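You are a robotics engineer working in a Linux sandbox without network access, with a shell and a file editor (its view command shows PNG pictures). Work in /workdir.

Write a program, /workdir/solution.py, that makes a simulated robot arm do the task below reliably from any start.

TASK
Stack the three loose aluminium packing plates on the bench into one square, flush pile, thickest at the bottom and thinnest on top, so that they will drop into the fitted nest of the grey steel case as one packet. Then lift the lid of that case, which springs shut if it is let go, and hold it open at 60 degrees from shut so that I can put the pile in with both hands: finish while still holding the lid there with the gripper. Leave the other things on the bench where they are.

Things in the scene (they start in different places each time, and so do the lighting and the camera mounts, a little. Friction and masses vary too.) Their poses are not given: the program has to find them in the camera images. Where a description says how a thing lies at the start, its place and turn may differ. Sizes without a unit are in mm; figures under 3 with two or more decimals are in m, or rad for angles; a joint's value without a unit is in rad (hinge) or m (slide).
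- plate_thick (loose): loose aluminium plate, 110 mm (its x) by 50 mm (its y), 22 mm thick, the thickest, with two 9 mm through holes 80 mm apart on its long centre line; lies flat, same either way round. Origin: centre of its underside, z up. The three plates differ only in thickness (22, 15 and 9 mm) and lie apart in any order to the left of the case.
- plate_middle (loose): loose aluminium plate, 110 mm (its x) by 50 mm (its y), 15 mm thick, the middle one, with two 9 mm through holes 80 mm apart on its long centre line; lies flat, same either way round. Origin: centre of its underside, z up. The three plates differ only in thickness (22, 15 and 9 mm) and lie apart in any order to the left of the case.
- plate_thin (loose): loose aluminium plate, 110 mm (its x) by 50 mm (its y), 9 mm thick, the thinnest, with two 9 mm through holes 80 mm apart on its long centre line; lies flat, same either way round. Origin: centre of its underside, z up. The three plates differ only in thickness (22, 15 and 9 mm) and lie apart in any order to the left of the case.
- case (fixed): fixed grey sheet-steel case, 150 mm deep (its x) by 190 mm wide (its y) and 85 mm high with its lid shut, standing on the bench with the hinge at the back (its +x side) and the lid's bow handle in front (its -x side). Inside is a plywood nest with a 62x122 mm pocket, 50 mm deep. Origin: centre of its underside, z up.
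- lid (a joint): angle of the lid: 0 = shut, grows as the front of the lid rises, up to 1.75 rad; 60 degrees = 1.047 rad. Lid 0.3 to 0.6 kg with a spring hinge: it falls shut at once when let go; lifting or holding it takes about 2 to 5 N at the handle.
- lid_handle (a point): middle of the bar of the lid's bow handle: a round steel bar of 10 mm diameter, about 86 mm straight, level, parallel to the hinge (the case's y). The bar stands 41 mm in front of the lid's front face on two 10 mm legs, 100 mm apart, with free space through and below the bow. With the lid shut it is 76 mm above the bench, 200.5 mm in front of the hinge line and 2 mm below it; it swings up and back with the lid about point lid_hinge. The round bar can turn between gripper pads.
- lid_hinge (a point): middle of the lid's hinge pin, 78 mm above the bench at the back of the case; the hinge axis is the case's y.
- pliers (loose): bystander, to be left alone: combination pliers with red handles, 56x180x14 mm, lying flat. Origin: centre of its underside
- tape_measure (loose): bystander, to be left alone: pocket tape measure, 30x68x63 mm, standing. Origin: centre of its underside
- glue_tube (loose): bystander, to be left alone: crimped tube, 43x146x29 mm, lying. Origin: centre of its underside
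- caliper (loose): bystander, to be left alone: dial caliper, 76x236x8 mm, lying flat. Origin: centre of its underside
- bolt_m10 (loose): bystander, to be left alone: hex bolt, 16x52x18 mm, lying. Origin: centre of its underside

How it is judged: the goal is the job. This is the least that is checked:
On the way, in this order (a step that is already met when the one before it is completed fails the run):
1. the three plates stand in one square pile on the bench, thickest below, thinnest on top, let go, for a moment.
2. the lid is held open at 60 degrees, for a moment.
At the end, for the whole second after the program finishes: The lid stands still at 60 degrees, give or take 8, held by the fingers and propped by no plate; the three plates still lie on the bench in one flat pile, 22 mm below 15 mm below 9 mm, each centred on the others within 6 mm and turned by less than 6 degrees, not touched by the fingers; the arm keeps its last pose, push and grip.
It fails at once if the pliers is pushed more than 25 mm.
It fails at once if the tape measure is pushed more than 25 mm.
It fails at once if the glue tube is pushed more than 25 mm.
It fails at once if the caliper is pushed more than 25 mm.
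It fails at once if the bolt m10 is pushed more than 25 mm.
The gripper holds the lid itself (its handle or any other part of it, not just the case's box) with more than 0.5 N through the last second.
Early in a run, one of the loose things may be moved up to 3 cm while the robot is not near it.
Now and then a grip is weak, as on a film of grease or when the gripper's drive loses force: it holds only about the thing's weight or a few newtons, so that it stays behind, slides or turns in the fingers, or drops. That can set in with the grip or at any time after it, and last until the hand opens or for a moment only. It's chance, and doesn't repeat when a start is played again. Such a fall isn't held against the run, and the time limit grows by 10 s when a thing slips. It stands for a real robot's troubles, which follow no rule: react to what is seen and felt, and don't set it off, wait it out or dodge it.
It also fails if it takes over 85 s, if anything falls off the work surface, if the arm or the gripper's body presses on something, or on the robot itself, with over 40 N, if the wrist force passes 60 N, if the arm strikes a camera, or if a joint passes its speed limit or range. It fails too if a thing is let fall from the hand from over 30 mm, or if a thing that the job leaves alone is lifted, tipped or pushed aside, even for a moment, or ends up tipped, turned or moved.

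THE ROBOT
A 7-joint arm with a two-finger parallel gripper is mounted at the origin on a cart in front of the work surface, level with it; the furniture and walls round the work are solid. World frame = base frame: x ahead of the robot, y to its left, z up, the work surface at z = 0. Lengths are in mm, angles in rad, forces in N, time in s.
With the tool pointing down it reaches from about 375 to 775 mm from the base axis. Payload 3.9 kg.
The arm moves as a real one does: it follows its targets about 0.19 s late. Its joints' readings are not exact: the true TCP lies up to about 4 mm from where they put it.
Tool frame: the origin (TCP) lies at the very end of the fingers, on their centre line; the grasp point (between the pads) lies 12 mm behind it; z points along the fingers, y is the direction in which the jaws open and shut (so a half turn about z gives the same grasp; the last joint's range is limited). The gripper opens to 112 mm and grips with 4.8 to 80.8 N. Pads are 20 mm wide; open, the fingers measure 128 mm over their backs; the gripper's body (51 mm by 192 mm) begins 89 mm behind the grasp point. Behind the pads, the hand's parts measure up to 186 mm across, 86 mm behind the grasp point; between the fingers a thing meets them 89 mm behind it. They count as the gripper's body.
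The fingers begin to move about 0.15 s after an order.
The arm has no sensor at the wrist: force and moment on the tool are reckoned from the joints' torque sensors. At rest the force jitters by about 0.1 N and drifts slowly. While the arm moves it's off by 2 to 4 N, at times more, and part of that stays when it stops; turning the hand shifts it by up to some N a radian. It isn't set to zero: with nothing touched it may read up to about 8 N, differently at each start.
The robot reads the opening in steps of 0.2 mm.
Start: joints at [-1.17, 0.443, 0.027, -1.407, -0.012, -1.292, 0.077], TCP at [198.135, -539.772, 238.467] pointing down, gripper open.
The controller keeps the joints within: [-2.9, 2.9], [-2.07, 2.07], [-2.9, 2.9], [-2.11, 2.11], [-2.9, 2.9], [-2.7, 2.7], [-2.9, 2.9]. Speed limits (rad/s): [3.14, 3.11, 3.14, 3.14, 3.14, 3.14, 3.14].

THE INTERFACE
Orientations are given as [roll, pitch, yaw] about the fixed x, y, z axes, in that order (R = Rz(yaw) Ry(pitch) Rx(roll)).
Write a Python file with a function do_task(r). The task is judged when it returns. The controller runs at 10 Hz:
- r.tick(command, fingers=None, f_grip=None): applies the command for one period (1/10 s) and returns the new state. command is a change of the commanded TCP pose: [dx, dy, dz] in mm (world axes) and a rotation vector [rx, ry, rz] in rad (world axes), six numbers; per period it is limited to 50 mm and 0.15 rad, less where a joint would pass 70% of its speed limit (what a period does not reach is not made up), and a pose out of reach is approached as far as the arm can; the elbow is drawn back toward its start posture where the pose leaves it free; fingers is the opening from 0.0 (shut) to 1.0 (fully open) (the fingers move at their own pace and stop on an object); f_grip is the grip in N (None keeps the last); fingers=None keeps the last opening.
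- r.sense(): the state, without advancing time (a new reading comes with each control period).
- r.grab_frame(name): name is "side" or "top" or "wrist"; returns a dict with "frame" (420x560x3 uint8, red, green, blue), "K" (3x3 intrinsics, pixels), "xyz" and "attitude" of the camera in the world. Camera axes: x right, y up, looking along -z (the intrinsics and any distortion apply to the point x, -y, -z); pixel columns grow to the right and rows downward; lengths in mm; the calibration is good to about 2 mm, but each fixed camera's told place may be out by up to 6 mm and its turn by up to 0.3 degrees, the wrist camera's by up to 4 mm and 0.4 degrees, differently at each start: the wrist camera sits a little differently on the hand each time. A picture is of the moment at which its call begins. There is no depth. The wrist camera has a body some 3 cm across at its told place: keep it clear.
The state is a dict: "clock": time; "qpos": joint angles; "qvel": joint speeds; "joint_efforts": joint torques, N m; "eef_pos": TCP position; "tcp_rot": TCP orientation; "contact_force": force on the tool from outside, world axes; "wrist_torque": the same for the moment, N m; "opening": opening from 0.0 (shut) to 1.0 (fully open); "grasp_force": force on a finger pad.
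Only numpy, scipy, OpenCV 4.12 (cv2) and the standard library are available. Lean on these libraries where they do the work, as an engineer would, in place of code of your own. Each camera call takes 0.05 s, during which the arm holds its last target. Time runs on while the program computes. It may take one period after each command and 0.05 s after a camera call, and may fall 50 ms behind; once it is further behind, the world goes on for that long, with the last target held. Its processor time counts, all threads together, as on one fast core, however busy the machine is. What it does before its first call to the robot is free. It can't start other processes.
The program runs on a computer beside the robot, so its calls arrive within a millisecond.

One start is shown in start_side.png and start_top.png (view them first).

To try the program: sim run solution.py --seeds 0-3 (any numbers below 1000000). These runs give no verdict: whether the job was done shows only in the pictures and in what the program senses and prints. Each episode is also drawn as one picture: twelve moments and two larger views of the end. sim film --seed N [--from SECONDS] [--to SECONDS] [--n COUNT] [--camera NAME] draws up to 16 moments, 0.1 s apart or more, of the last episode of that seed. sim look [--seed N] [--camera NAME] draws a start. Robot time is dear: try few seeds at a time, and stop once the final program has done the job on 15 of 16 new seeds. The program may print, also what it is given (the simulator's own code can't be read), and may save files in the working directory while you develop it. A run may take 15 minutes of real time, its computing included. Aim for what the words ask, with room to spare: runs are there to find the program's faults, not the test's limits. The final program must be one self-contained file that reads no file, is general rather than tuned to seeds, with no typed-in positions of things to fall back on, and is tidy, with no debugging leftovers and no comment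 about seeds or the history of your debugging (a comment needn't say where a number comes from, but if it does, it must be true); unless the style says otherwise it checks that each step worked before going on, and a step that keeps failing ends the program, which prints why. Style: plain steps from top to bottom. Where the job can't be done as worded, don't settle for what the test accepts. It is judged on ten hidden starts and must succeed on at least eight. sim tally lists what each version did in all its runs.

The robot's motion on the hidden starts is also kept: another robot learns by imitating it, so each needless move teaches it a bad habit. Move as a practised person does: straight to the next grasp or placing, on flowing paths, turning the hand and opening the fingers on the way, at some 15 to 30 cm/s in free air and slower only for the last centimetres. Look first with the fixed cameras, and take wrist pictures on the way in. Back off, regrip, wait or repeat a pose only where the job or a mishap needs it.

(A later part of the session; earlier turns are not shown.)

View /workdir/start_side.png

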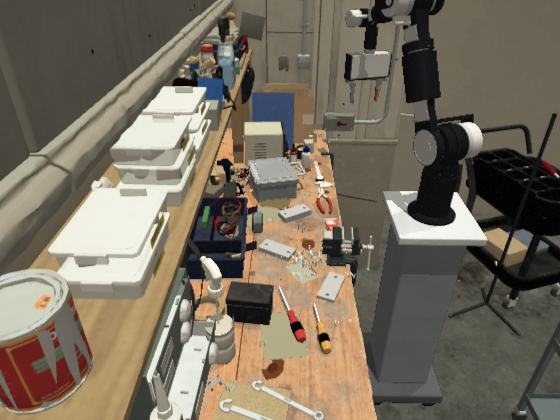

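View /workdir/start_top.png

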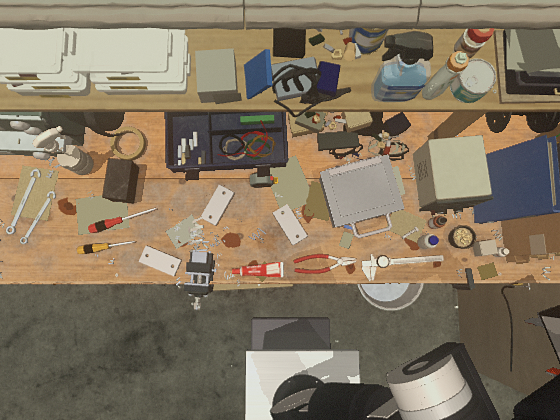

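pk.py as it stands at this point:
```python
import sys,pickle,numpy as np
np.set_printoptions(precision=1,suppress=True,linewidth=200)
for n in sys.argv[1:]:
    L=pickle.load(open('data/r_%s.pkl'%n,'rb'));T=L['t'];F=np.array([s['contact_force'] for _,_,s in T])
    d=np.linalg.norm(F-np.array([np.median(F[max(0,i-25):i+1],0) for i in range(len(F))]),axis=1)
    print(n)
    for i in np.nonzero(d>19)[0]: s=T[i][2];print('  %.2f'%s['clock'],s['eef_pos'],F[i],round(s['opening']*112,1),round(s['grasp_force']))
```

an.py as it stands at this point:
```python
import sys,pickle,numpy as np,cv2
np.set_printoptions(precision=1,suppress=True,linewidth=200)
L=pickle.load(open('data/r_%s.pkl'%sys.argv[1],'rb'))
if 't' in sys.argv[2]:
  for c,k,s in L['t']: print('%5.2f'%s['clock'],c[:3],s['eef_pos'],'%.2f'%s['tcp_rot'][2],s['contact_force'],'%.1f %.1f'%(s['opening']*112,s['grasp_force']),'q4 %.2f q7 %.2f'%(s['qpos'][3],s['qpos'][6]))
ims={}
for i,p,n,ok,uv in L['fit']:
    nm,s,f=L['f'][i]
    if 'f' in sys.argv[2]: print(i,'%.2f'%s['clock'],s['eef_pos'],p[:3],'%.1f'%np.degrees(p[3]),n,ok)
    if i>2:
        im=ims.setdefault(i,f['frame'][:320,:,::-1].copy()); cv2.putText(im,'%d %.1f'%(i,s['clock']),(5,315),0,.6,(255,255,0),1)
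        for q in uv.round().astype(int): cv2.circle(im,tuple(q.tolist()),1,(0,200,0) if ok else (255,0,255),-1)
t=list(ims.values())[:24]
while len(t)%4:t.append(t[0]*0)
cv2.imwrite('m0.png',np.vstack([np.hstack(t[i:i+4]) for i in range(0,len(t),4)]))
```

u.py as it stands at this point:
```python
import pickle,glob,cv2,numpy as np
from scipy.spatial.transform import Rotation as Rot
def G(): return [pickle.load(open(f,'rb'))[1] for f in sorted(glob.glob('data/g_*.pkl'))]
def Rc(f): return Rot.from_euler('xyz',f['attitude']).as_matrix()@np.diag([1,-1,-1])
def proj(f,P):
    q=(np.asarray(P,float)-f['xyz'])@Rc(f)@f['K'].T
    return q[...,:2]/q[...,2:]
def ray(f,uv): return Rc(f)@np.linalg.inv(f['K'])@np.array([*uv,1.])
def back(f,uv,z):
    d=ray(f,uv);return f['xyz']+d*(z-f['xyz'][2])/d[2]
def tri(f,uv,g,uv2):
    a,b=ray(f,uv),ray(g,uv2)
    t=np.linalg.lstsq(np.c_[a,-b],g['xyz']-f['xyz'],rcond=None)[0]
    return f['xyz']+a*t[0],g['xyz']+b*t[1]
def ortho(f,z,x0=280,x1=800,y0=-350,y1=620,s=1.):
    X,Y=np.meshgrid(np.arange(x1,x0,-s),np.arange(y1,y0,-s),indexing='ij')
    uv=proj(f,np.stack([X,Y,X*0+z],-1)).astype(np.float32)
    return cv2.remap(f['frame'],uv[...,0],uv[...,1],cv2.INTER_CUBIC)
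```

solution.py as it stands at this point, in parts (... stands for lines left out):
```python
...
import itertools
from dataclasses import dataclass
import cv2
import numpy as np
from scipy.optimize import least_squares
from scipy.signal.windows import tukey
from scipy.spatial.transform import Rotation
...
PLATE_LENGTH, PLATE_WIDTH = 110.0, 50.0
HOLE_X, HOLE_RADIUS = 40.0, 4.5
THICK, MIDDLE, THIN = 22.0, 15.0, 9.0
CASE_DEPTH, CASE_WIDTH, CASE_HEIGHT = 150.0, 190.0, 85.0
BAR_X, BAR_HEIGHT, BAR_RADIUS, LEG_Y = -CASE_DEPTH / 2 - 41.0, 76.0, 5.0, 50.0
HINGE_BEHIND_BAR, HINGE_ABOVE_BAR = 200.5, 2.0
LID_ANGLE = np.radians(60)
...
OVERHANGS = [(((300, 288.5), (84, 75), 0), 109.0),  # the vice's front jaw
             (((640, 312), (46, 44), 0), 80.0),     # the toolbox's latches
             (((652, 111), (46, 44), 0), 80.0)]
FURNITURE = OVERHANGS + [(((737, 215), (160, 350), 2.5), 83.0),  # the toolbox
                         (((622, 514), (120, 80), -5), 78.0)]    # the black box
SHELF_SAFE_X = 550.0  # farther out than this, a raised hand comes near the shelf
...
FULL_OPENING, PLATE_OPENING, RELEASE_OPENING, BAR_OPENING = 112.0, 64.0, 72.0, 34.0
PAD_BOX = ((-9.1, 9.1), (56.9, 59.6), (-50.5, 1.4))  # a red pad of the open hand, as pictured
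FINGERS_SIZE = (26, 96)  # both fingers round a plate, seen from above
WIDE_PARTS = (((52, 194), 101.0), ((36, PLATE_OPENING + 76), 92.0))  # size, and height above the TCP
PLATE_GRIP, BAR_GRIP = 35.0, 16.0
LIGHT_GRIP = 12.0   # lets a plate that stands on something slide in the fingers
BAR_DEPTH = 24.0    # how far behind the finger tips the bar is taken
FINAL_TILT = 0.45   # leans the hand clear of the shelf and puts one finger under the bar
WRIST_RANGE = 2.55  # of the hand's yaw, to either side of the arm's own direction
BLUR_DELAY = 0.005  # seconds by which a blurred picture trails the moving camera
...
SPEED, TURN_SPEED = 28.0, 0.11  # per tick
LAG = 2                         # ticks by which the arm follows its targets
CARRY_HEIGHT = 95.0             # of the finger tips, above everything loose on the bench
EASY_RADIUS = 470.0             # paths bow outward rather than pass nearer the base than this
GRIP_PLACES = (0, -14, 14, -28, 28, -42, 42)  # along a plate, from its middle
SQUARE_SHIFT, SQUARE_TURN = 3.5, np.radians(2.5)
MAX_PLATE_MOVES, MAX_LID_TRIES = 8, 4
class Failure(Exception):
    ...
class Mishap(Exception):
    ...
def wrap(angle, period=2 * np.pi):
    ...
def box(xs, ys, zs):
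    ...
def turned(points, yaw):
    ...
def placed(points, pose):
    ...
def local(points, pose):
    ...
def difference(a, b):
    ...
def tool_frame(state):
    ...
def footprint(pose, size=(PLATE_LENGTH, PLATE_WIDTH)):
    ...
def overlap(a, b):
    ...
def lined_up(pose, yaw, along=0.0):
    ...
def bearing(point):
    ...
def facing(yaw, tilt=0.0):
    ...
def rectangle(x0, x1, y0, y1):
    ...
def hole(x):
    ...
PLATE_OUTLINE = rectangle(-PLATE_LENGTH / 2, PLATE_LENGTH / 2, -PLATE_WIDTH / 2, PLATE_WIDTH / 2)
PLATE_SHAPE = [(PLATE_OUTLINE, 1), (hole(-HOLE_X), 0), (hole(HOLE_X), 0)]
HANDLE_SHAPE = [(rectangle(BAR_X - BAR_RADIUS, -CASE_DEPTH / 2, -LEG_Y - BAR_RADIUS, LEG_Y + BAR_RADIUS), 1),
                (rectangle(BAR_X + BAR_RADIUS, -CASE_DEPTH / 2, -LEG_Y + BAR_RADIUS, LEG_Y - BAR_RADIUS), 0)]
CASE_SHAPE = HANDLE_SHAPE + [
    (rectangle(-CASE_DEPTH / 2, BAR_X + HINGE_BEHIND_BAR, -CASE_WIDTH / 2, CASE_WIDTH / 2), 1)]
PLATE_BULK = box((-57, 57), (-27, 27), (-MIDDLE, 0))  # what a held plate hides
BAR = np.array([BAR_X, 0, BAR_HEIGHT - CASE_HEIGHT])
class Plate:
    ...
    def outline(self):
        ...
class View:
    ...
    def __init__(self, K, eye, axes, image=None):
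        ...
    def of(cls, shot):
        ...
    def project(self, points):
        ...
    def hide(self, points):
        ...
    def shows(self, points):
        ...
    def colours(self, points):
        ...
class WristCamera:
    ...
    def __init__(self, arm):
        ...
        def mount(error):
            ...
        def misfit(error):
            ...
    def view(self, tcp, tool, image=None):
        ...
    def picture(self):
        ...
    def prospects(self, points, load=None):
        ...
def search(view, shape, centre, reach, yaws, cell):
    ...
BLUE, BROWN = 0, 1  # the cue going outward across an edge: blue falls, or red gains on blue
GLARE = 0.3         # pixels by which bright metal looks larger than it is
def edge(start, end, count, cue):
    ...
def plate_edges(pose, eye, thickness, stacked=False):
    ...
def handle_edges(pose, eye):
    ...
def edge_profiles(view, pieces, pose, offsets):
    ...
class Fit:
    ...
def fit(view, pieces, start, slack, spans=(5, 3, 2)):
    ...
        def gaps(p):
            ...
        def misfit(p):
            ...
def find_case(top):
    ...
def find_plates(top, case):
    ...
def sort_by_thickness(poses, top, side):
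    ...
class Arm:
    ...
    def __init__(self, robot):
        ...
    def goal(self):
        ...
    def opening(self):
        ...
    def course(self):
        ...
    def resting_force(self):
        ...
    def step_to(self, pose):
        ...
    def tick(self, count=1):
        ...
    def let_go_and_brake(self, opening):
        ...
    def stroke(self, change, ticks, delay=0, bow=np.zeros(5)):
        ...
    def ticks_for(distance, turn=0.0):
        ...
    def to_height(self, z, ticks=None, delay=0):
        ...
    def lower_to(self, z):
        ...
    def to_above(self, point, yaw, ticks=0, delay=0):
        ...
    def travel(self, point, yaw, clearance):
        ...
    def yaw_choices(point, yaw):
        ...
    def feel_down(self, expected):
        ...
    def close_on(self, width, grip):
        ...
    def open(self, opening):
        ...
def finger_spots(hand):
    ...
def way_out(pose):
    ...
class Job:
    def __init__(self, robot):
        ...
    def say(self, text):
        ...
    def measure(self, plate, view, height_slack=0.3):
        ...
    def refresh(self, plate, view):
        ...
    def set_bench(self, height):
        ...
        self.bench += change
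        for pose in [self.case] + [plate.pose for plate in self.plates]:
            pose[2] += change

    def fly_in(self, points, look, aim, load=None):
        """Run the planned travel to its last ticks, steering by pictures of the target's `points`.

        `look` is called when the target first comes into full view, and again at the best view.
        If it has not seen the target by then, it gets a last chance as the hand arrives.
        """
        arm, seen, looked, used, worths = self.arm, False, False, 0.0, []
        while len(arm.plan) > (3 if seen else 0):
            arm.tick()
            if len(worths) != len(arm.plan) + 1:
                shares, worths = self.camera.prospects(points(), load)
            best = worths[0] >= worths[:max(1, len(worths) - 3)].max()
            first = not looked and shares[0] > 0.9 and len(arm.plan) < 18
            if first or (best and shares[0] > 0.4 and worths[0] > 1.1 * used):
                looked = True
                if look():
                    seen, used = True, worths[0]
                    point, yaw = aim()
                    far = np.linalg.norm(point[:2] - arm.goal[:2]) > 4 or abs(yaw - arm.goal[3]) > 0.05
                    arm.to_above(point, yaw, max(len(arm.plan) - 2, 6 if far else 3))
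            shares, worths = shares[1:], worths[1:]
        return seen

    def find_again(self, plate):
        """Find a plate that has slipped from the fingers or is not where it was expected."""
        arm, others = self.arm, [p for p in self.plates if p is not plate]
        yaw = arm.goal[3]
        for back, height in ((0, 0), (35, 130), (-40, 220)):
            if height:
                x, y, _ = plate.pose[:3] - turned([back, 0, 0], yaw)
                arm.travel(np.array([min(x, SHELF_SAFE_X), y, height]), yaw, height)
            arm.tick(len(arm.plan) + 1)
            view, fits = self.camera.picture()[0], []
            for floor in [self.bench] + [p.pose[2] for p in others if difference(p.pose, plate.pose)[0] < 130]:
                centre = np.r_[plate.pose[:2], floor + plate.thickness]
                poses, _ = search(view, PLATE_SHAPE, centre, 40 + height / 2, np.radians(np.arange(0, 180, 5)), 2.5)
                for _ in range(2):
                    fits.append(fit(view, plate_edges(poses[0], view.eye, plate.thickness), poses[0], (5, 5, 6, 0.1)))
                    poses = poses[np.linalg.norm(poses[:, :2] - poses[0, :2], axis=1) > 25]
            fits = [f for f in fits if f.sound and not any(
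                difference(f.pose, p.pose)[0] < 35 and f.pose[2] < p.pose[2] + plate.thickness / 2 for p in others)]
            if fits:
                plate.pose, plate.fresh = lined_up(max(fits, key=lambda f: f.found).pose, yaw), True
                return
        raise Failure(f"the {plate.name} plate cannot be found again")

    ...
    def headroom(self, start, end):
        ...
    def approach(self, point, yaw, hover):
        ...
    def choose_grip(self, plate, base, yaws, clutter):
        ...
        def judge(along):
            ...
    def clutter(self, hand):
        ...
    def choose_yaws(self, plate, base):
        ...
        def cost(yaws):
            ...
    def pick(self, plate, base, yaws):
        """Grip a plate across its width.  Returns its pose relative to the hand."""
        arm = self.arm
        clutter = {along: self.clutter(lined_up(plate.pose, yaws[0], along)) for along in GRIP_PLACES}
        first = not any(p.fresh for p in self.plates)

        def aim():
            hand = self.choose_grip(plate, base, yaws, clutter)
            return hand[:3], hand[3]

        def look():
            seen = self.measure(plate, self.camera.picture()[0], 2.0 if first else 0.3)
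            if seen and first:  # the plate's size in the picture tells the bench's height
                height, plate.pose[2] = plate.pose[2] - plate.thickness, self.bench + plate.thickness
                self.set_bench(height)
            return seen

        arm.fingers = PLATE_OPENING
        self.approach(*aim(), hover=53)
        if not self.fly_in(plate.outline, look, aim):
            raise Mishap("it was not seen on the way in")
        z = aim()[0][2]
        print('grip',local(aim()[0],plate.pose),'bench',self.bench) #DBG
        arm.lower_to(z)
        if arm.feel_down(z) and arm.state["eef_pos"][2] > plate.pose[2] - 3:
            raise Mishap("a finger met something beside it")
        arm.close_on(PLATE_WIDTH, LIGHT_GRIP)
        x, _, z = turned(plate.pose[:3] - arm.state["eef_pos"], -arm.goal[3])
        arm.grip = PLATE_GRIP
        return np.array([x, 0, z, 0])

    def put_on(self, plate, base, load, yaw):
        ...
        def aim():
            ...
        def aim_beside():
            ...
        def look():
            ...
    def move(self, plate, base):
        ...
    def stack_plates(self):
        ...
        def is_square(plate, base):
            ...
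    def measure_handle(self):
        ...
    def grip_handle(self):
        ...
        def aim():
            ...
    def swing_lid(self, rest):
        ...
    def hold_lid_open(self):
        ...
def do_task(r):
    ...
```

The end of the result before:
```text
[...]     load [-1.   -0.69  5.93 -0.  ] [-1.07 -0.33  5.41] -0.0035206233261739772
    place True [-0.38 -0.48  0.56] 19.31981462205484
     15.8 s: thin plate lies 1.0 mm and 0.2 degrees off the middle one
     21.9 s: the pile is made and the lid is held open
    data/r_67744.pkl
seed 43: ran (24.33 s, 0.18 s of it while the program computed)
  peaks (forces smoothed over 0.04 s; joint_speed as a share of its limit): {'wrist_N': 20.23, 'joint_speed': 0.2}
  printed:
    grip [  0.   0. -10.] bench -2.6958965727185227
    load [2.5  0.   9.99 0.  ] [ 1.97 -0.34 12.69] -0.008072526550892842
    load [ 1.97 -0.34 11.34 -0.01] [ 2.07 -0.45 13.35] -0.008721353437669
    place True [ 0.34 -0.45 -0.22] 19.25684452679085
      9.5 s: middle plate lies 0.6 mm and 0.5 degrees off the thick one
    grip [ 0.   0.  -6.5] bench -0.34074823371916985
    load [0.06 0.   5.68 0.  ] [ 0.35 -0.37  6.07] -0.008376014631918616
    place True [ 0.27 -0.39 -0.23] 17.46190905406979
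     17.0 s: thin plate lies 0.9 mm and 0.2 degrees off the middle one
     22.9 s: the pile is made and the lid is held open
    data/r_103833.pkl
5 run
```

```bash
cd /workdir; python3 pk.py 92773 68860 84712 67744 103833; python3 an.py 92773 t | awk '($1>3.9&&$1<7.3)||($1>9.5&&$1<11.4)' | cut -c1-100;  python3 an.py 67744 tf | awk '($1>6&&$1<8.2&&$2~/^\[/)||/True|False/' | cut -c1-100
```

View /workdir/m0.png

```text
92773
  15.09 [550.3 276.6   3.7] [-10.7   4.7  21.7] 49.5 35
  17.94 [435.9 353.9  40.7] [-14.1   2.1  18. ] 49.7 12
  18.04 [435.9 353.9  40.7] [-15.2   1.6  21.4] 49.7 12
68860
  12.32 [390.2 464.6   3.4] [-6.5 -2.4 24.5] 49.7 12
  12.42 [390.4 464.7   3.1] [-5.1 -2.1 24.9] 49.7 12
  12.52 [390.5 464.8   3.1] [-6.1 -2.8 29.4] 49.5 35
  15.42 [531.  316.7  42.9] [-1.2  0.7 19.3] 49.7 12
84712
67744
  11.93 [554.9 342.2   3.3] [-7.8 -4.2 26.3] 49.7 12
  12.03 [555.2 342.3   3.3] [-10.2  -4.6  36.5] 49.5 35
  15.15 [522.5 100.5  40.2] [-3.2  1.8 23.9] 49.7 12
103833
  8.73 [568.4  36.8  24.1] [-3.8  4.6 17.7] 50.0 12
  8.83 [568.9  36.6  23.8] [-3.7  3.9 19.2] 50.0 12
  16.28 [569.4  34.6  39.8] [-2.7  2.9 20.1] 49.7 12
 3.99 [ 0.   0.  -9.3] [490.8 142.3  36.5] -0.26 [-4.7  5.   0.1] 63.9 0.0 q4 -1.90 q7 0.77
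 4.09 [ 0.   0.  -7.2] [490.9 142.1  26.9] -0.26 [-5.8  5.4  1.6] 63.9 0.0 q4 -1.90 q7 0.77
 4.19 [ 0.   0.  -3.9] [490.9 141.7  18.3] -0.25 [-5.   5.6  0.7] 63.9 0.0 q4 -1.90 q7 0.77
 4.29 [ 0.   0.  -1.1] [490.9 141.5  12. ] -0.25 [-5.7  5.1 -0.5] 63.9 0.0 q4 -1.90 q7 0.76
 4.39 [0. 0. 0.] [490.3 141.8   8.2] -0.25 [-5.4  4.9 -0.1] 63.9 0.0 q4 -1.90 q7 0.76
 4.49 [0. 0. 0.] [489.4 141.7   6.5] -0.26 [-5.5  5.2 -0.3] 61.3 0.0 q4 -1.90 q7 0.75
 4.59 [0. 0. 0.] [488.6 141.7   5.7] -0.26 [-3.7  7.1  0.6] 50.4 0.2 q4 -1.90 q7 0.75
 4.69 [0. 0. 0.] [488.4 141.6   5.7] -0.26 [-5.4  6.4  2.8] 50.0 12.0 q4 -1.90 q7 0.74
 4.79 [0.  0.  3.3] [488.9 141.7   5.7] -0.26 [-4.7  5.9 -2.8] 49.7 35.0 q4 -1.90 q7 0.74
 4.89 [ 0.   0.  11.2] [490.  142.3   6.5] -0.26 [-5.   5.3 -2.1] 49.7 35.0 q4 -1.90 q7 0.73
 4.99 [ 0.   0.  19.1] [488.6 142.    9.5] -0.26 [-6.   6.  -4.6] 49.7 35.0 q4 -1.89 q7 0.72
 5.09 [ 0.   0.  22.4] [488.2 141.7  21.9] -0.26 [-5.9  6.1 -4.3] 49.7 35.0 q4 -1.88 q7 0.71
 5.19 [-0.4  1.6 19.1] [489.5 142.   40.7] -0.26 [-5.2  4.4 -2.6] 49.7 21.0 q4 -1.87 q7 0.70
 5.29 [-1.4  5.5 11.2] [490.3 142.9  60.6] -0.25 [-6.3  5.1 -0. ] 37.9 0.0 q4 -1.85 q7 0.69
 5.39 [-1.7  7.   2.3] [490.6 144.6  77.2] -0.23 [-6.4  5.1 -1.1] 12.8 0.0 q4 -1.84 q7 0.67
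 5.49 [-1.   4.   1.3] [489.5 147.7  87.2] -0.19 [-6.2  3.8 -0.2] 7.1 0.0 q4 -1.83 q7 0.64
 5.59 [-0.4  1.5  0.5] [487.7 154.1  92. ] -0.15 [-6.4  6.7 -0.5] 18.0 0.0 q4 -1.82 q7 0.61
 5.69 [0. 0. 0.] [486.3 158.7  94.2] -0.13 [-6.5  5.5 -0.5] 30.3 0.0 q4 -1.82 q7 0.59
 5.84 [ 0.6 -1.7  0. ] [485.2 163.5  95.4] -0.11 [-6.1  7.4 -0.8] 49.0 0.0 q4 -1.82 q7 0.58
 5.94 [ 1.7 -5.  -2. ] [485.4 163.5  96. ] -0.11 [-6.4  8.  -0.8] 60.6 0.0 q4 -1.82 q7 0.58
 6.04 [ 2.3 -6.7 -6.4] [486.6 159.6  96.8] -0.14 [-6.6  5.   1. ] 63.7 0.0 q4 -1.82 q7 0.59
 6.14 [  1.7  -5.  -10. ] [488.4 153.7  95.7] -0.18 [-6.8  3.4  0.3] 63.9 0.0 q4 -1.81 q7 0.62
 6.29 [  0.5  -1.5 -11.1] [492.6 146.5  85.6] -0.25 [-5.8  5.2  0.6] 63.9 0.0 q4 -1.81 q7 0.66
 6.39 [ -0.1   0.3 -10.4] [495.2 144.9  77.5] -0.27 [-3.8  2.7  1.1] 63.9 0.0 q4 -1.82 q7 0.67
 6.49 [-0.1  0.1 -9.2] [494.4 143.5  66.8] -0.29 [-3.8  4.5  0.5] 63.9 0.0 q4 -1.82 q7 0.68
 6.59 [ 0.   0.  -9.3] [493.3 142.9  56.1] -0.29 [-5.3  3.7 -0.2] 63.9 0.0 q4 -1.83 q7 0.68
 6.69 [ 0.   0.  -9.6] [492.9 142.8  46.3] -0.29 [-6.1  2.7  0.2] 63.9 0.0 q4 -1.84 q7 0.68
 6.79 [ 0.   0.  -9.3] [492.7 142.7  36.7] -0.29 [-6.6  3.1 -1.3] 63.9 0.0 q4 -1.84 q7 0.68
 6.89 [ 0.   0.  -7.2] [492.6 142.5  27.2] -0.29 [-6.2  3.4 -0.4] 63.9 0.0 q4 -1.85 q7 0.68
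 6.99 [ 0.  0. -4.] [492.3 142.4  18.7] -0.29 [-5.1  4.4 -1.5] 63.9 0.0 q4 -1.85 q7 0.68
 7.09 [ 0.   0.  -1.1] [492.1 142.3  12.3] -0.29 [-5.5  3.8 -0.2] 63.9 0.0 q4 -1.86 q7 0.68
 7.19 [0. 0. 0.] [492.1 142.3   8.8] -0.29 [-5.   4.7  0.4] 63.9 0.0 q4 -1.86 q7 0.68
 7.29 [0. 0. 0.] [492.2 142.3   7.4] -0.29 [-4.2  4.   0.2] 61.3 0.0 q4 -1.86 q7 0.68
 9.54 [-4.  14.5 -1.6] [454.1 293.6  97.8] 0.91 [-10.2   4.   -1.4] 49.5 35.0 q4 -1.76 q7 -0.13
 9.64 [-3.9 14.1 -5.6] [450.4 307.8  97.1] 1.02 [-12.1   2.8  -2.5] 49.5 35.0 q4 -1.75 q7 -0.21
 9.74 [-3.  10.9 -9.5] [446.6 321.9  94.3] 1.12 [-12.5   3.6  -1.9] 49.5 35.0 q4 -1.75 q7 -0.28
 9.84 [ -1.7   6.  -11.1] [441.9 333.2  88.2] 1.22 [-11.5   3.   -1.9] 49.5 35.0 q4 -1.74 q7 -0.34
 9.94 [ -0.5   1.7 -10.4] [439.1 342.8  79.2] 1.29 [-11.2   2.5  -3.1] 49.5 35.0 q4 -1.74 q7 -0.39
10.04 [ 0.   0.  -8.6] [437.2 350.7  69.3] 1.33 [-10.4   3.   -4. ] 49.5 35.0 q4 -1.74 q7 -0.41
10.14 [ 0.   0.  -6.3] [436.9 356.2  59.6] 1.36 [-11.    2.5  -2.6] 49.5 35.0 q4 -1.74 q7 -0.43
10.24 [ 0.   0.  -4.8] [438.3 357.   51.2] 1.36 [-9.9  2.2 -2.2] 49.5 35.0 q4 -1.74 q7 -0.44
10.34 [ 0.   0.  -3.4] [438.6 355.9  44.1] 1.37 [-10.8   1.2  -3.6] 49.5 35.0 q4 -1.74 q7 -0.44
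10.44 [ 0.   0.  -1.7] [438.7 355.2  38.9] 1.37 [-10.5   2.6  -4.1] 49.5 35.0 q4 -1.74 q7 -0.45
10.54 [ 0.  0. -1.] [437.9 355.3  35.3] 1.37 [-11.6   1.3  -2.3] 49.5 35.0 q4 -1.74 q7 -0.45
10.64 [ 0.   0.  -1.1] [437.2 355.   33. ] 1.37 [-11.6   1.6  -2.1] 49.5 35.0 q4 -1.74 q7 -0.46
10.74 [ 0.   0.  -1.1] [436.4 354.5  31.2] 1.37 [-12.7   1.7  -2.3] 49.5 35.0 q4 -1.74 q7 -0.46
10.84 [ 0.   0.  -1.1] [435.7 354.   29.6] 1.37 [-11.7   0.8  -3.4] 49.7 12.0 q4 -1.74 q7 -0.47
10.94 [ 0.   0.  -1.1] [435.7 354.   29.1] 1.37 [-12.5   0.5   6.8] 49.7 12.0 q4 -1.74 q7 -0.47
11.04 [0.  0.  2.7] [436.2 354.2  29.1] 1.37 [-13.   -0.1  12.5] 49.7 12.0 q4 -1.74 q7 -0.48
11.14 [0. 0. 0.] [436.2 354.3  29. ] 1.37 [-10.6   1.   -0.2] 52.6 0.0 q4 -1.74 q7 -0.48
11.24 [0. 0. 0.] [436.3 354.7  29.1] 1.37 [-10.8   1.    0.1] 63.5 0.0 q4 -1.73 q7 -0.49
11.34 [0.  0.  3.3] [436.9 355.3  29.6] 1.37 [-11.1   0.5   0.5] 70.8 0.0 q4 -1.73 q7 -0.49
 6.03 [  7.7 -23.6  -1.6] [490.3 198.6  87.6] -0.27 [-2.5  1.1  0.2] 49.7 35.0 q4 -1.77 q7 0.79
 6.13 [  7.7 -23.6  -5.6] [497.1 179.2  91.8] -0.34 [-2.9 -0.3 -1.2] 49.7 35.0 q4 -1.76 q7 0.81
 6.28 [  5.9 -18.1  -9.6] [507.4 146.2  93.2] -0.46 [-2.2 -1.5 -0.7] 49.7 35.0 q4 -1.75 q7 0.84
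 6.38 [  3.1  -9.8 -11.2] [512.4 130.9  87.7] -0.52 [-0.9 -0.7 -0.8] 49.7 35.0 q4 -1.75 q7 0.85
 6.48 [  0.8  -2.7 -10.5] [517.2 117.8  78. ] -0.56 [-1.4 -1.5 -0.2] 49.7 35.0 q4 -1.75 q7 0.87
 6.58 [ 0.   0.  -8.7] [521.8 109.9  67.8] -0.59 [-1.3 -2.4 -1.4] 49.7 35.0 q4 -1.75 q7 0.88
 6.68 [ 0.   0.  -6.4] [522.6 106.7  57.5] -0.61 [-3.  -1.8 -1.3] 49.7 35.0 q4 -1.76 q7 0.88
 6.78 [ 0.   0.  -4.9] [521.6 105.6  48.7] -0.61 [-2.1  0.5 -1.2] 49.7 35.0 q4 -1.76 q7 0.88
 6.88 [ 0.   0.  -3.5] [521.3 105.   42.2] -0.61 [-2.3  0.  -0.3] 49.7 35.0 q4 -1.77 q7 0.88
 6.98 [ 0.   0.  -1.7] [521.2 104.4  37.4] -0.62 [-1.5 -0.9 -0.4] 49.7 35.0 q4 -1.77 q7 0.88
 7.08 [ 0.  0. -1.] [521.1 104.   34.1] -0.62 [-1.3 -0.5 -0.3] 49.7 35.0 q4 -1.78 q7 0.88
 7.18 [ 0.   0.  -1.1] [521.1 103.5  32.2] -0.62 [-1.5 -0.9  0.3] 49.7 35.0 q4 -1.78 q7 0.88
 7.28 [ 0.   0.  -1.1] [521.2 103.2  30.9] -0.62 [-1.6  0.1 -0.1] 49.7 35.0 q4 -1.78 q7 0.88
 7.38 [ 0.   0.  -1.1] [521.3 102.8  29.7] -0.62 [-1.2  0.3  0.4] 50.0 12.0 q4 -1.78 q7 0.88
 7.48 [ 0.   0.  -1.1] [521.3 102.5  28.6] -0.62 [-1.3  0.2  0.8] 50.0 12.0 q4 -1.78 q7 0.88
 7.58 [ 0.   0.  -1.1] [521.2 102.6  27.9] -0.62 [-2.8 -0.6 15.9] 50.0 12.0 q4 -1.78 q7 0.88
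 7.68 [0.  0.  3.5] [521.3 102.6  27.9] -0.62 [-3.9 -0.7 17.9] 50.0 12.0 q4 -1.78 q7 0.88
 7.78 [0. 0. 0.] [521.2 102.9  27.8] -0.62 [-0.6 -0.9  2.6] 52.6 0.0 q4 -1.78 q7 0.88
 7.88 [0. 0. 0.] [521.  103.6  27.8] -0.62 [-0.4 -1.3  2. ] 63.5 0.0 q4 -1.78 q7 0.88
 7.98 [0.  0.  3.4] [520.8 104.   27.8] -0.62 [-1.6 -1.5  2.9] 70.8 0.0 q4 -1.78 q7 0.87
 8.08 [ 0.   0.  11.5] [519.7 103.6  27.9] -0.62 [-1.1 -0.9  3.4] 71.7 0.0 q4 -1.78 q7 0.87
 8.18 [ 0.   0.  19.6] [516.5 103.   31.5] -0.62 [-1.7 -0.4  0.4] 72.0 0.0 q4 -1.78 q7 0.87
2 0.15 [ 198.1 -539.4  237.8] [ 598.  -152.3   85. ] 3.4 48 True
2 0.15 [ 198.1 -539.4  237.8] [521.4  97.7  15. ] 143.9 72 True
2 0.15 [ 198.1 -539.4  237.8] [513.3 202.7  15. ] 167.0 72 True
2 0.15 [ 198.1 -539.4  237.8] [557.6 336.7  15. ] 78.1 69 True
3 3.58 [508.5 152.5 124.8] [513.5 203.7  15.1] 166.8 6 False
3 3.58 [508.5 152.5 124.8] [485.2 213.6  15.8] 167.8 35 True
4 5.63 [483.6 212.6  30.9] [483.9 211.5  29.8] -12.1 26 True
4 5.63 [483.6 212.6  30.9] [520.1  97.4  22.3] 144.0 1 False
4 5.63 [483.6 212.6  30.9] [521.8 103.2  21.6] 144.7 58 True
5 6.18 [501.1 167.7  92.8] [497.6 179.5 100.6] -19.5 27 True
5 6.18 [501.1 167.7  92.8] [521.4 103.7  21.5] 144.8 54 True
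5 6.18 [501.1 167.7  92.8] [521.4 103.7  21.5] 144.8 54 True
6 8.43 [519.3 104.   75. ] [521.8 101.3  36.4] -35.4 32 True
6 8.43 [519.3 104.   75. ] [521.8 101.3  36.4] -35.4 32 True
6 8.43 [519.3 104.   75. ] [515.5 105.8  36.4] -35.3 21 False
6 8.43 [519.3 104.   75. ] [521.8 101.4  36.4] -35.3 25 False
6 8.43 [519.3 104.   75. ] [521.8 101.3  36.4] -35.4 32 True
6 8.43 [519.3 104.   75. ] [522.7 100.7  36.3] -35.3 31 True
7 9.88 [556.6 319.2 122.9] [559.3 337.6   9.2] 78.6 4 False
7 9.88 [556.6 319.2 122.9] [554.  342.    9.1] 79.2 44 True
8 10.23 [559.  337.8 105.6] [554.4 342.5   9.1] 79.0 55 True
8 10.23 [559.  337.8 105.6] [554.4 342.5   9.1] 79.0 55 True
9 13.38 [533.6 184.6  95.3] [534.2 197.7 101.4] -61.7 25 True
9 13.38 [533.6 184.6  95.3] [521.5 102.3  36.7] -35.6 48 True
9 13.38 [533.6 184.6  95.3] [521.6 102.2  36.8] -35.6 48 True
9 13.38 [533.6 184.6  95.3] [519.2 103.9  36.7] -35.7 31 False
9 13.38 [533.6 184.6  95.3] [521.6 102.3  36.7] -35.7 48 True
9 13.38 [533.6 184.6  95.3] [522.2 101.8  36.7] -35.7 37 False
9 13.38 [533.6 184.6  95.3] [526.3  98.8  36.7] -35.6 33 True
10 13.59 [529.4 152.4  95.4] [529.3 159.2 101.2] -52.0 20 True
10 13.59 [529.4 152.4  95.4] [521.7 101.6  36.5] -35.5 41 True
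10 13.59 [529.4 152.4  95.4] [521.7 101.6  36.5] -35.5 41 True
10 13.59 [529.4 152.4  95.4] [518.9 103.5  36.4] -35.4 24 False
10 13.59 [529.4 152.4  95.4] [521.3 101.9  36.5] -35.4 42 True
10 13.59 [529.4 152.4  95.4] [522.8 100.8  36.4] -35.4 36 True
10 13.59 [529.4 152.4  95.4] [526.1  98.4  36.4] -35.3 27 False
11 15.90 [522.3 100.4  81. ] [521.2 100.6  45.3] -35.2 38 True
11 15.90 [522.3 100.4  81. ] [521.2 100.6  45.3] -35.2 38 True
11 15.90 [522.3 100.4  81. ] [518.5 102.5  45.3] -35.2 28 False
11 15.90 [522.3 100.4  81. ] [521.2 100.6  45.3] -35.2 38 True
11 15.90 [522.3 100.4  81. ] [522.3  99.8  45.2] -35.1 40 True
11 15.90 [522.3 100.4  81. ] [522.5  99.7  45.2] -35.0 31 False
12 17.05 [ 487.6 -113.8  133.6] [ 599.3 -144.6   84.8] 4.5 46 True
```

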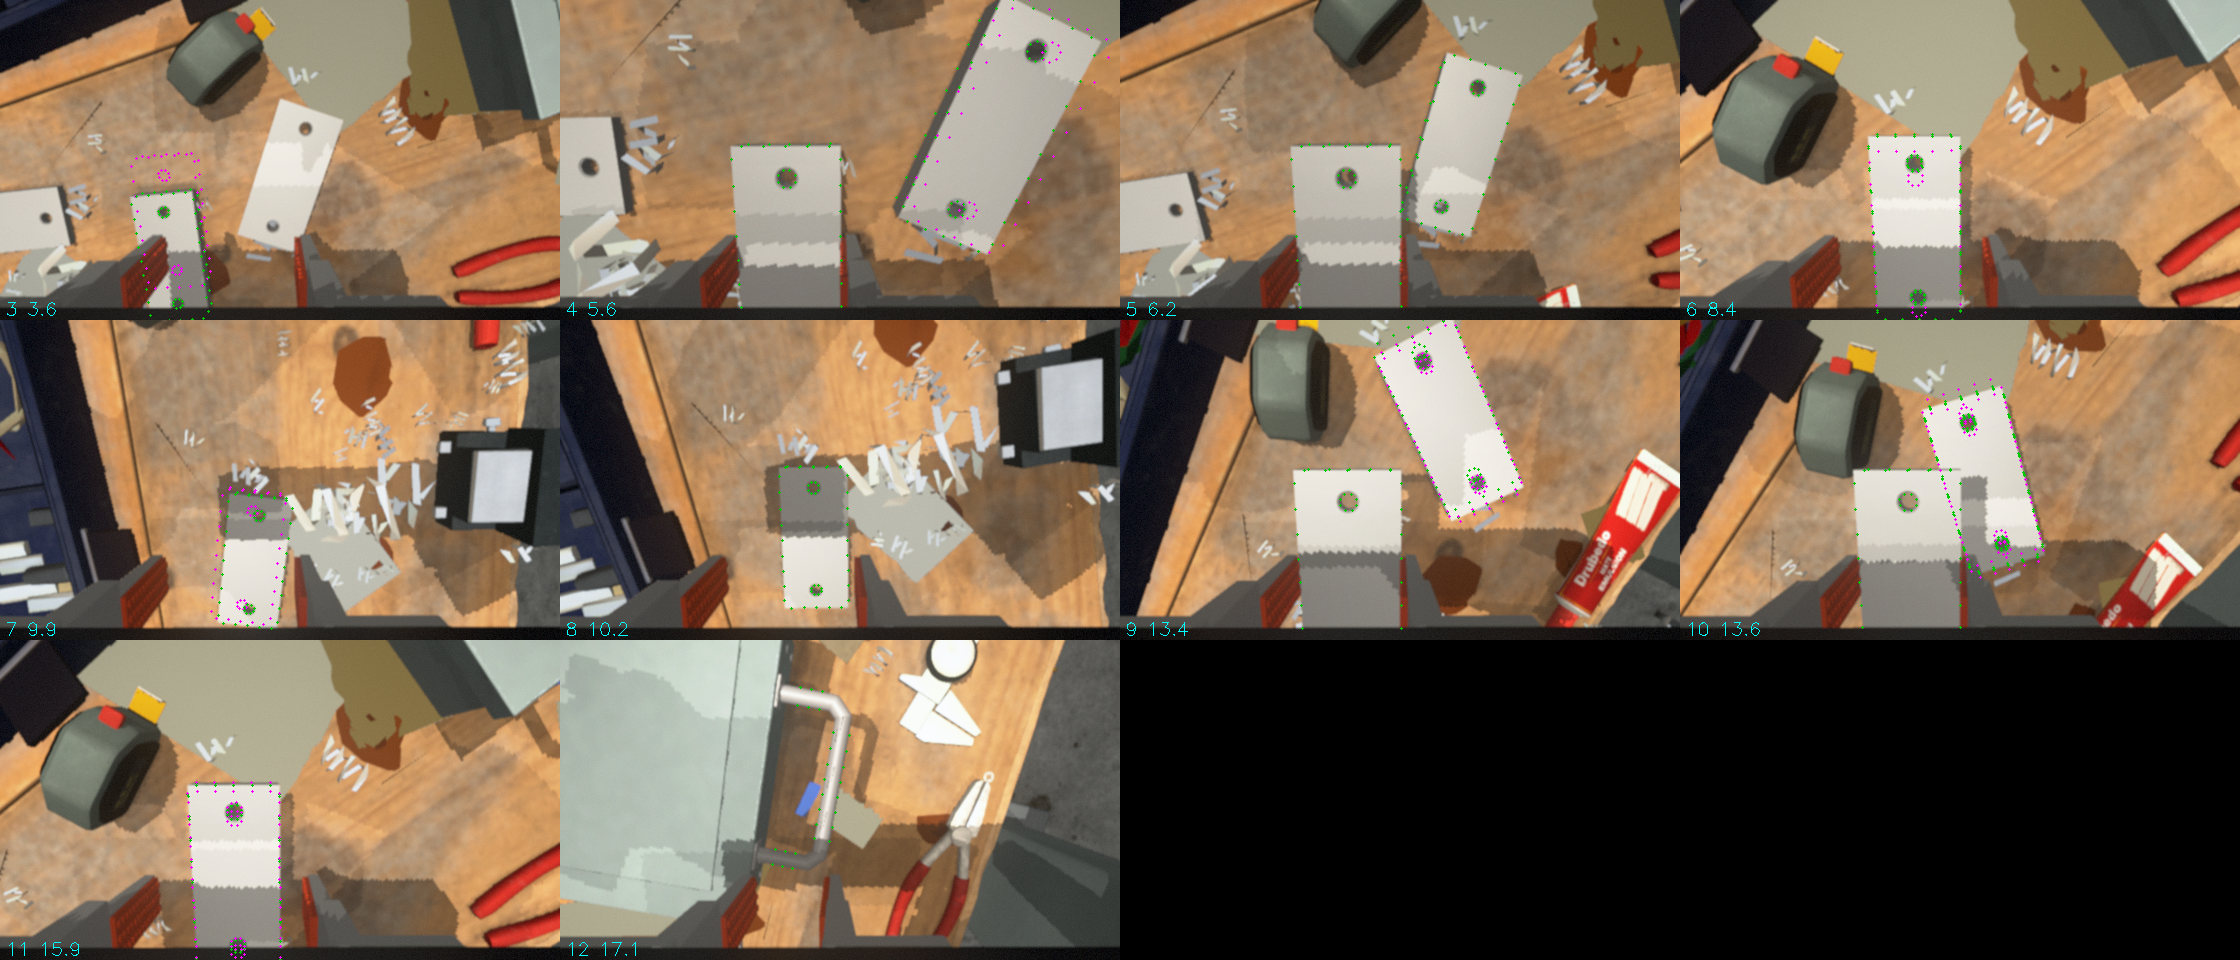

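```bash
cd /workdir; python3 - <<'E'
exec(open('ed.py').read())
between("        `look` is called when","    def find_again",'''        `look` is called when the target first comes into full view, and again at the best view.
        If it has not seen the target by then, it gets a last chance as the hand arrives.
        """
        arm, seen, to_beat, worths = self.arm, False, None, []
        while len(arm.plan) > (3 if seen else 0):
            arm.tick()
            if len(worths) != len(arm.plan) + 1:
                shares, worths = self.camera.prospects(points(), load)
            first = to_beat is None and shares[0] > 0.9 and len(arm.plan) < 18
            best = shares[0] > 0.4 and worths[0] >= max(worths[:max(1, len(worths) - 3)].max(), to_beat or 0)
            if first or best:
                to_beat = 0.0
                if look():
                    point, yaw = aim()
                    far = np.linalg.norm(point[:2] - arm.goal[:2]) > 5 or abs(yaw - arm.goal[3]) > 0.05
                    arm.to_above(point, yaw, max(len(arm.plan) - 2, 6 if far else 3))
                    seen, to_beat = True, worths[0] * (1.0 if far else 1.05)
            shares, worths = shares[1:], worths[1:]
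        return seen

''')
between("        z = aim()[0][2]\n","        arm.close_on(PLATE_WIDTH",'''        z = aim()[0][2]
        print('grip',local(aim()[0],plate.pose),'bench',self.bench) #DBG
        beside = [other.pose[2] for other in self.plates if other is not plate and other.pose[2] > z - 1
                  and overlap(footprint(arm.goal[:4], (22, PLATE_OPENING + 20)), footprint(other.pose))]
        if beside:  # a finger may land on another plate
            ticks = arm.lower_to(max(beside) + 8)
            arm.to_height(z, int(max(beside) + 12 - z), delay=ticks - 2)
        else:
            arm.lower_to(z)
        if arm.feel_down(max(beside + [z])) and arm.state["eef_pos"][2] > plate.pose[2] - 1:
            raise Mishap("a finger met something beside it")
        arm.to_height(arm.goal[2] + 0.8, 2, delay=1)  # so that the shut fingers do not press it down
''')
rep("        z = aim()[0][2]\n","        z = aim()[0][2] - 0.4\n")
rep("z = aim()[0][2] - 0.4","z = aim()[0][2]")
save()
E
cat > v.py <<'E'
import u
from solution import *
ims=[]
for k,d in enumerate(u.G()):
    j=Job.__new__(Job);j.top=View.of(d['top']);j.case=find_case(j.top);j.plates=sort_by_thickness(find_plates(j.top,j.case),j.top,View.of(d['side']));j.bench=0
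    j.obstacles = FURNITURE + [(footprint(j.case, (CASE_DEPTH + 10, CASE_WIDTH + 10)), CASE_HEIGHT)]
    im=cv2.resize(d['top']['frame'][:,:,::-1],None,fx=2,fy=2,interpolation=cv2.INTER_CUBIC)
    t=j.plates[0];o=[]
    for p in j.plates[1:]:
        y=(p.pose[3],t.pose[3]);cl={a:j.clutter(lined_up(p.pose,y[0],a)) for a in GRIP_PLACES}
        h=j.choose_grip(p,t,y,cl);l=local(h[:3],p.pose);o.append((round(l[0]),round(l[2],1),way_out(p.pose)[0]))
        for hh,c in ((h,(0,255,0)),(lined_up(t.pose,y[1],l[0]),(255,0,0))):
            cv2.polylines(im,[(j.top.project(placed(rectangle(-11,11,-46,46),hh))*2+.5).round().astype(np.int32)],True,c,1)
    if any(a[0] or a[2] for a in o) or o[0][1]>-10 or way_out(t.pose)[0]: print(k,[tuple(map(float,a)) for a in o],way_out(t.pose)[0])
    c=(j.top.project(np.array([500,210,0]))*2).astype(int);im=im[c[1]-130:c[1]+130,c[0]-180:c[0]+160].copy();cv2.putText(im,str(k),(2,20),0,.7,(255,255,0),2);ims.append(im)
cv2.imwrite('m0.png',np.vstack([np.hstack(ims[i:i+6]) for i in range(0,36,6)]))
E
python3 v.py
```

View /workdir/m0.png

```text
1 [(0.0, -7.0, 0.0), (0.0, -6.5, 0.0)] 0.0
5 [(-14.0, -10.0, -15.0), (0.0, -6.5, 0.0)] 0.0
8 [(-14.0, -7.0, 0.0), (0.0, -6.5, 0.0)] 0.0
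9 [(0.0, -10.0, -15.0), (0.0, -6.5, 0.0)] 0.0
13 [(0.0, -7.0, 0.0), (0.0, -6.5, 0.0)] 0.0
20 [(0.0, -7.0, 0.0), (0.0, -6.5, 0.0)] 0.0
23 [(0.0, -10.0, 0.0), (0.0, -6.5, -15.0)] 0.0
28 [(0.0, -10.0, -15.0), (0.0, -6.5, 0.0)] 0.0
30 [(-14.0, -10.0, -15.0), (0.0, -6.5, 0.0)] 0.0
```

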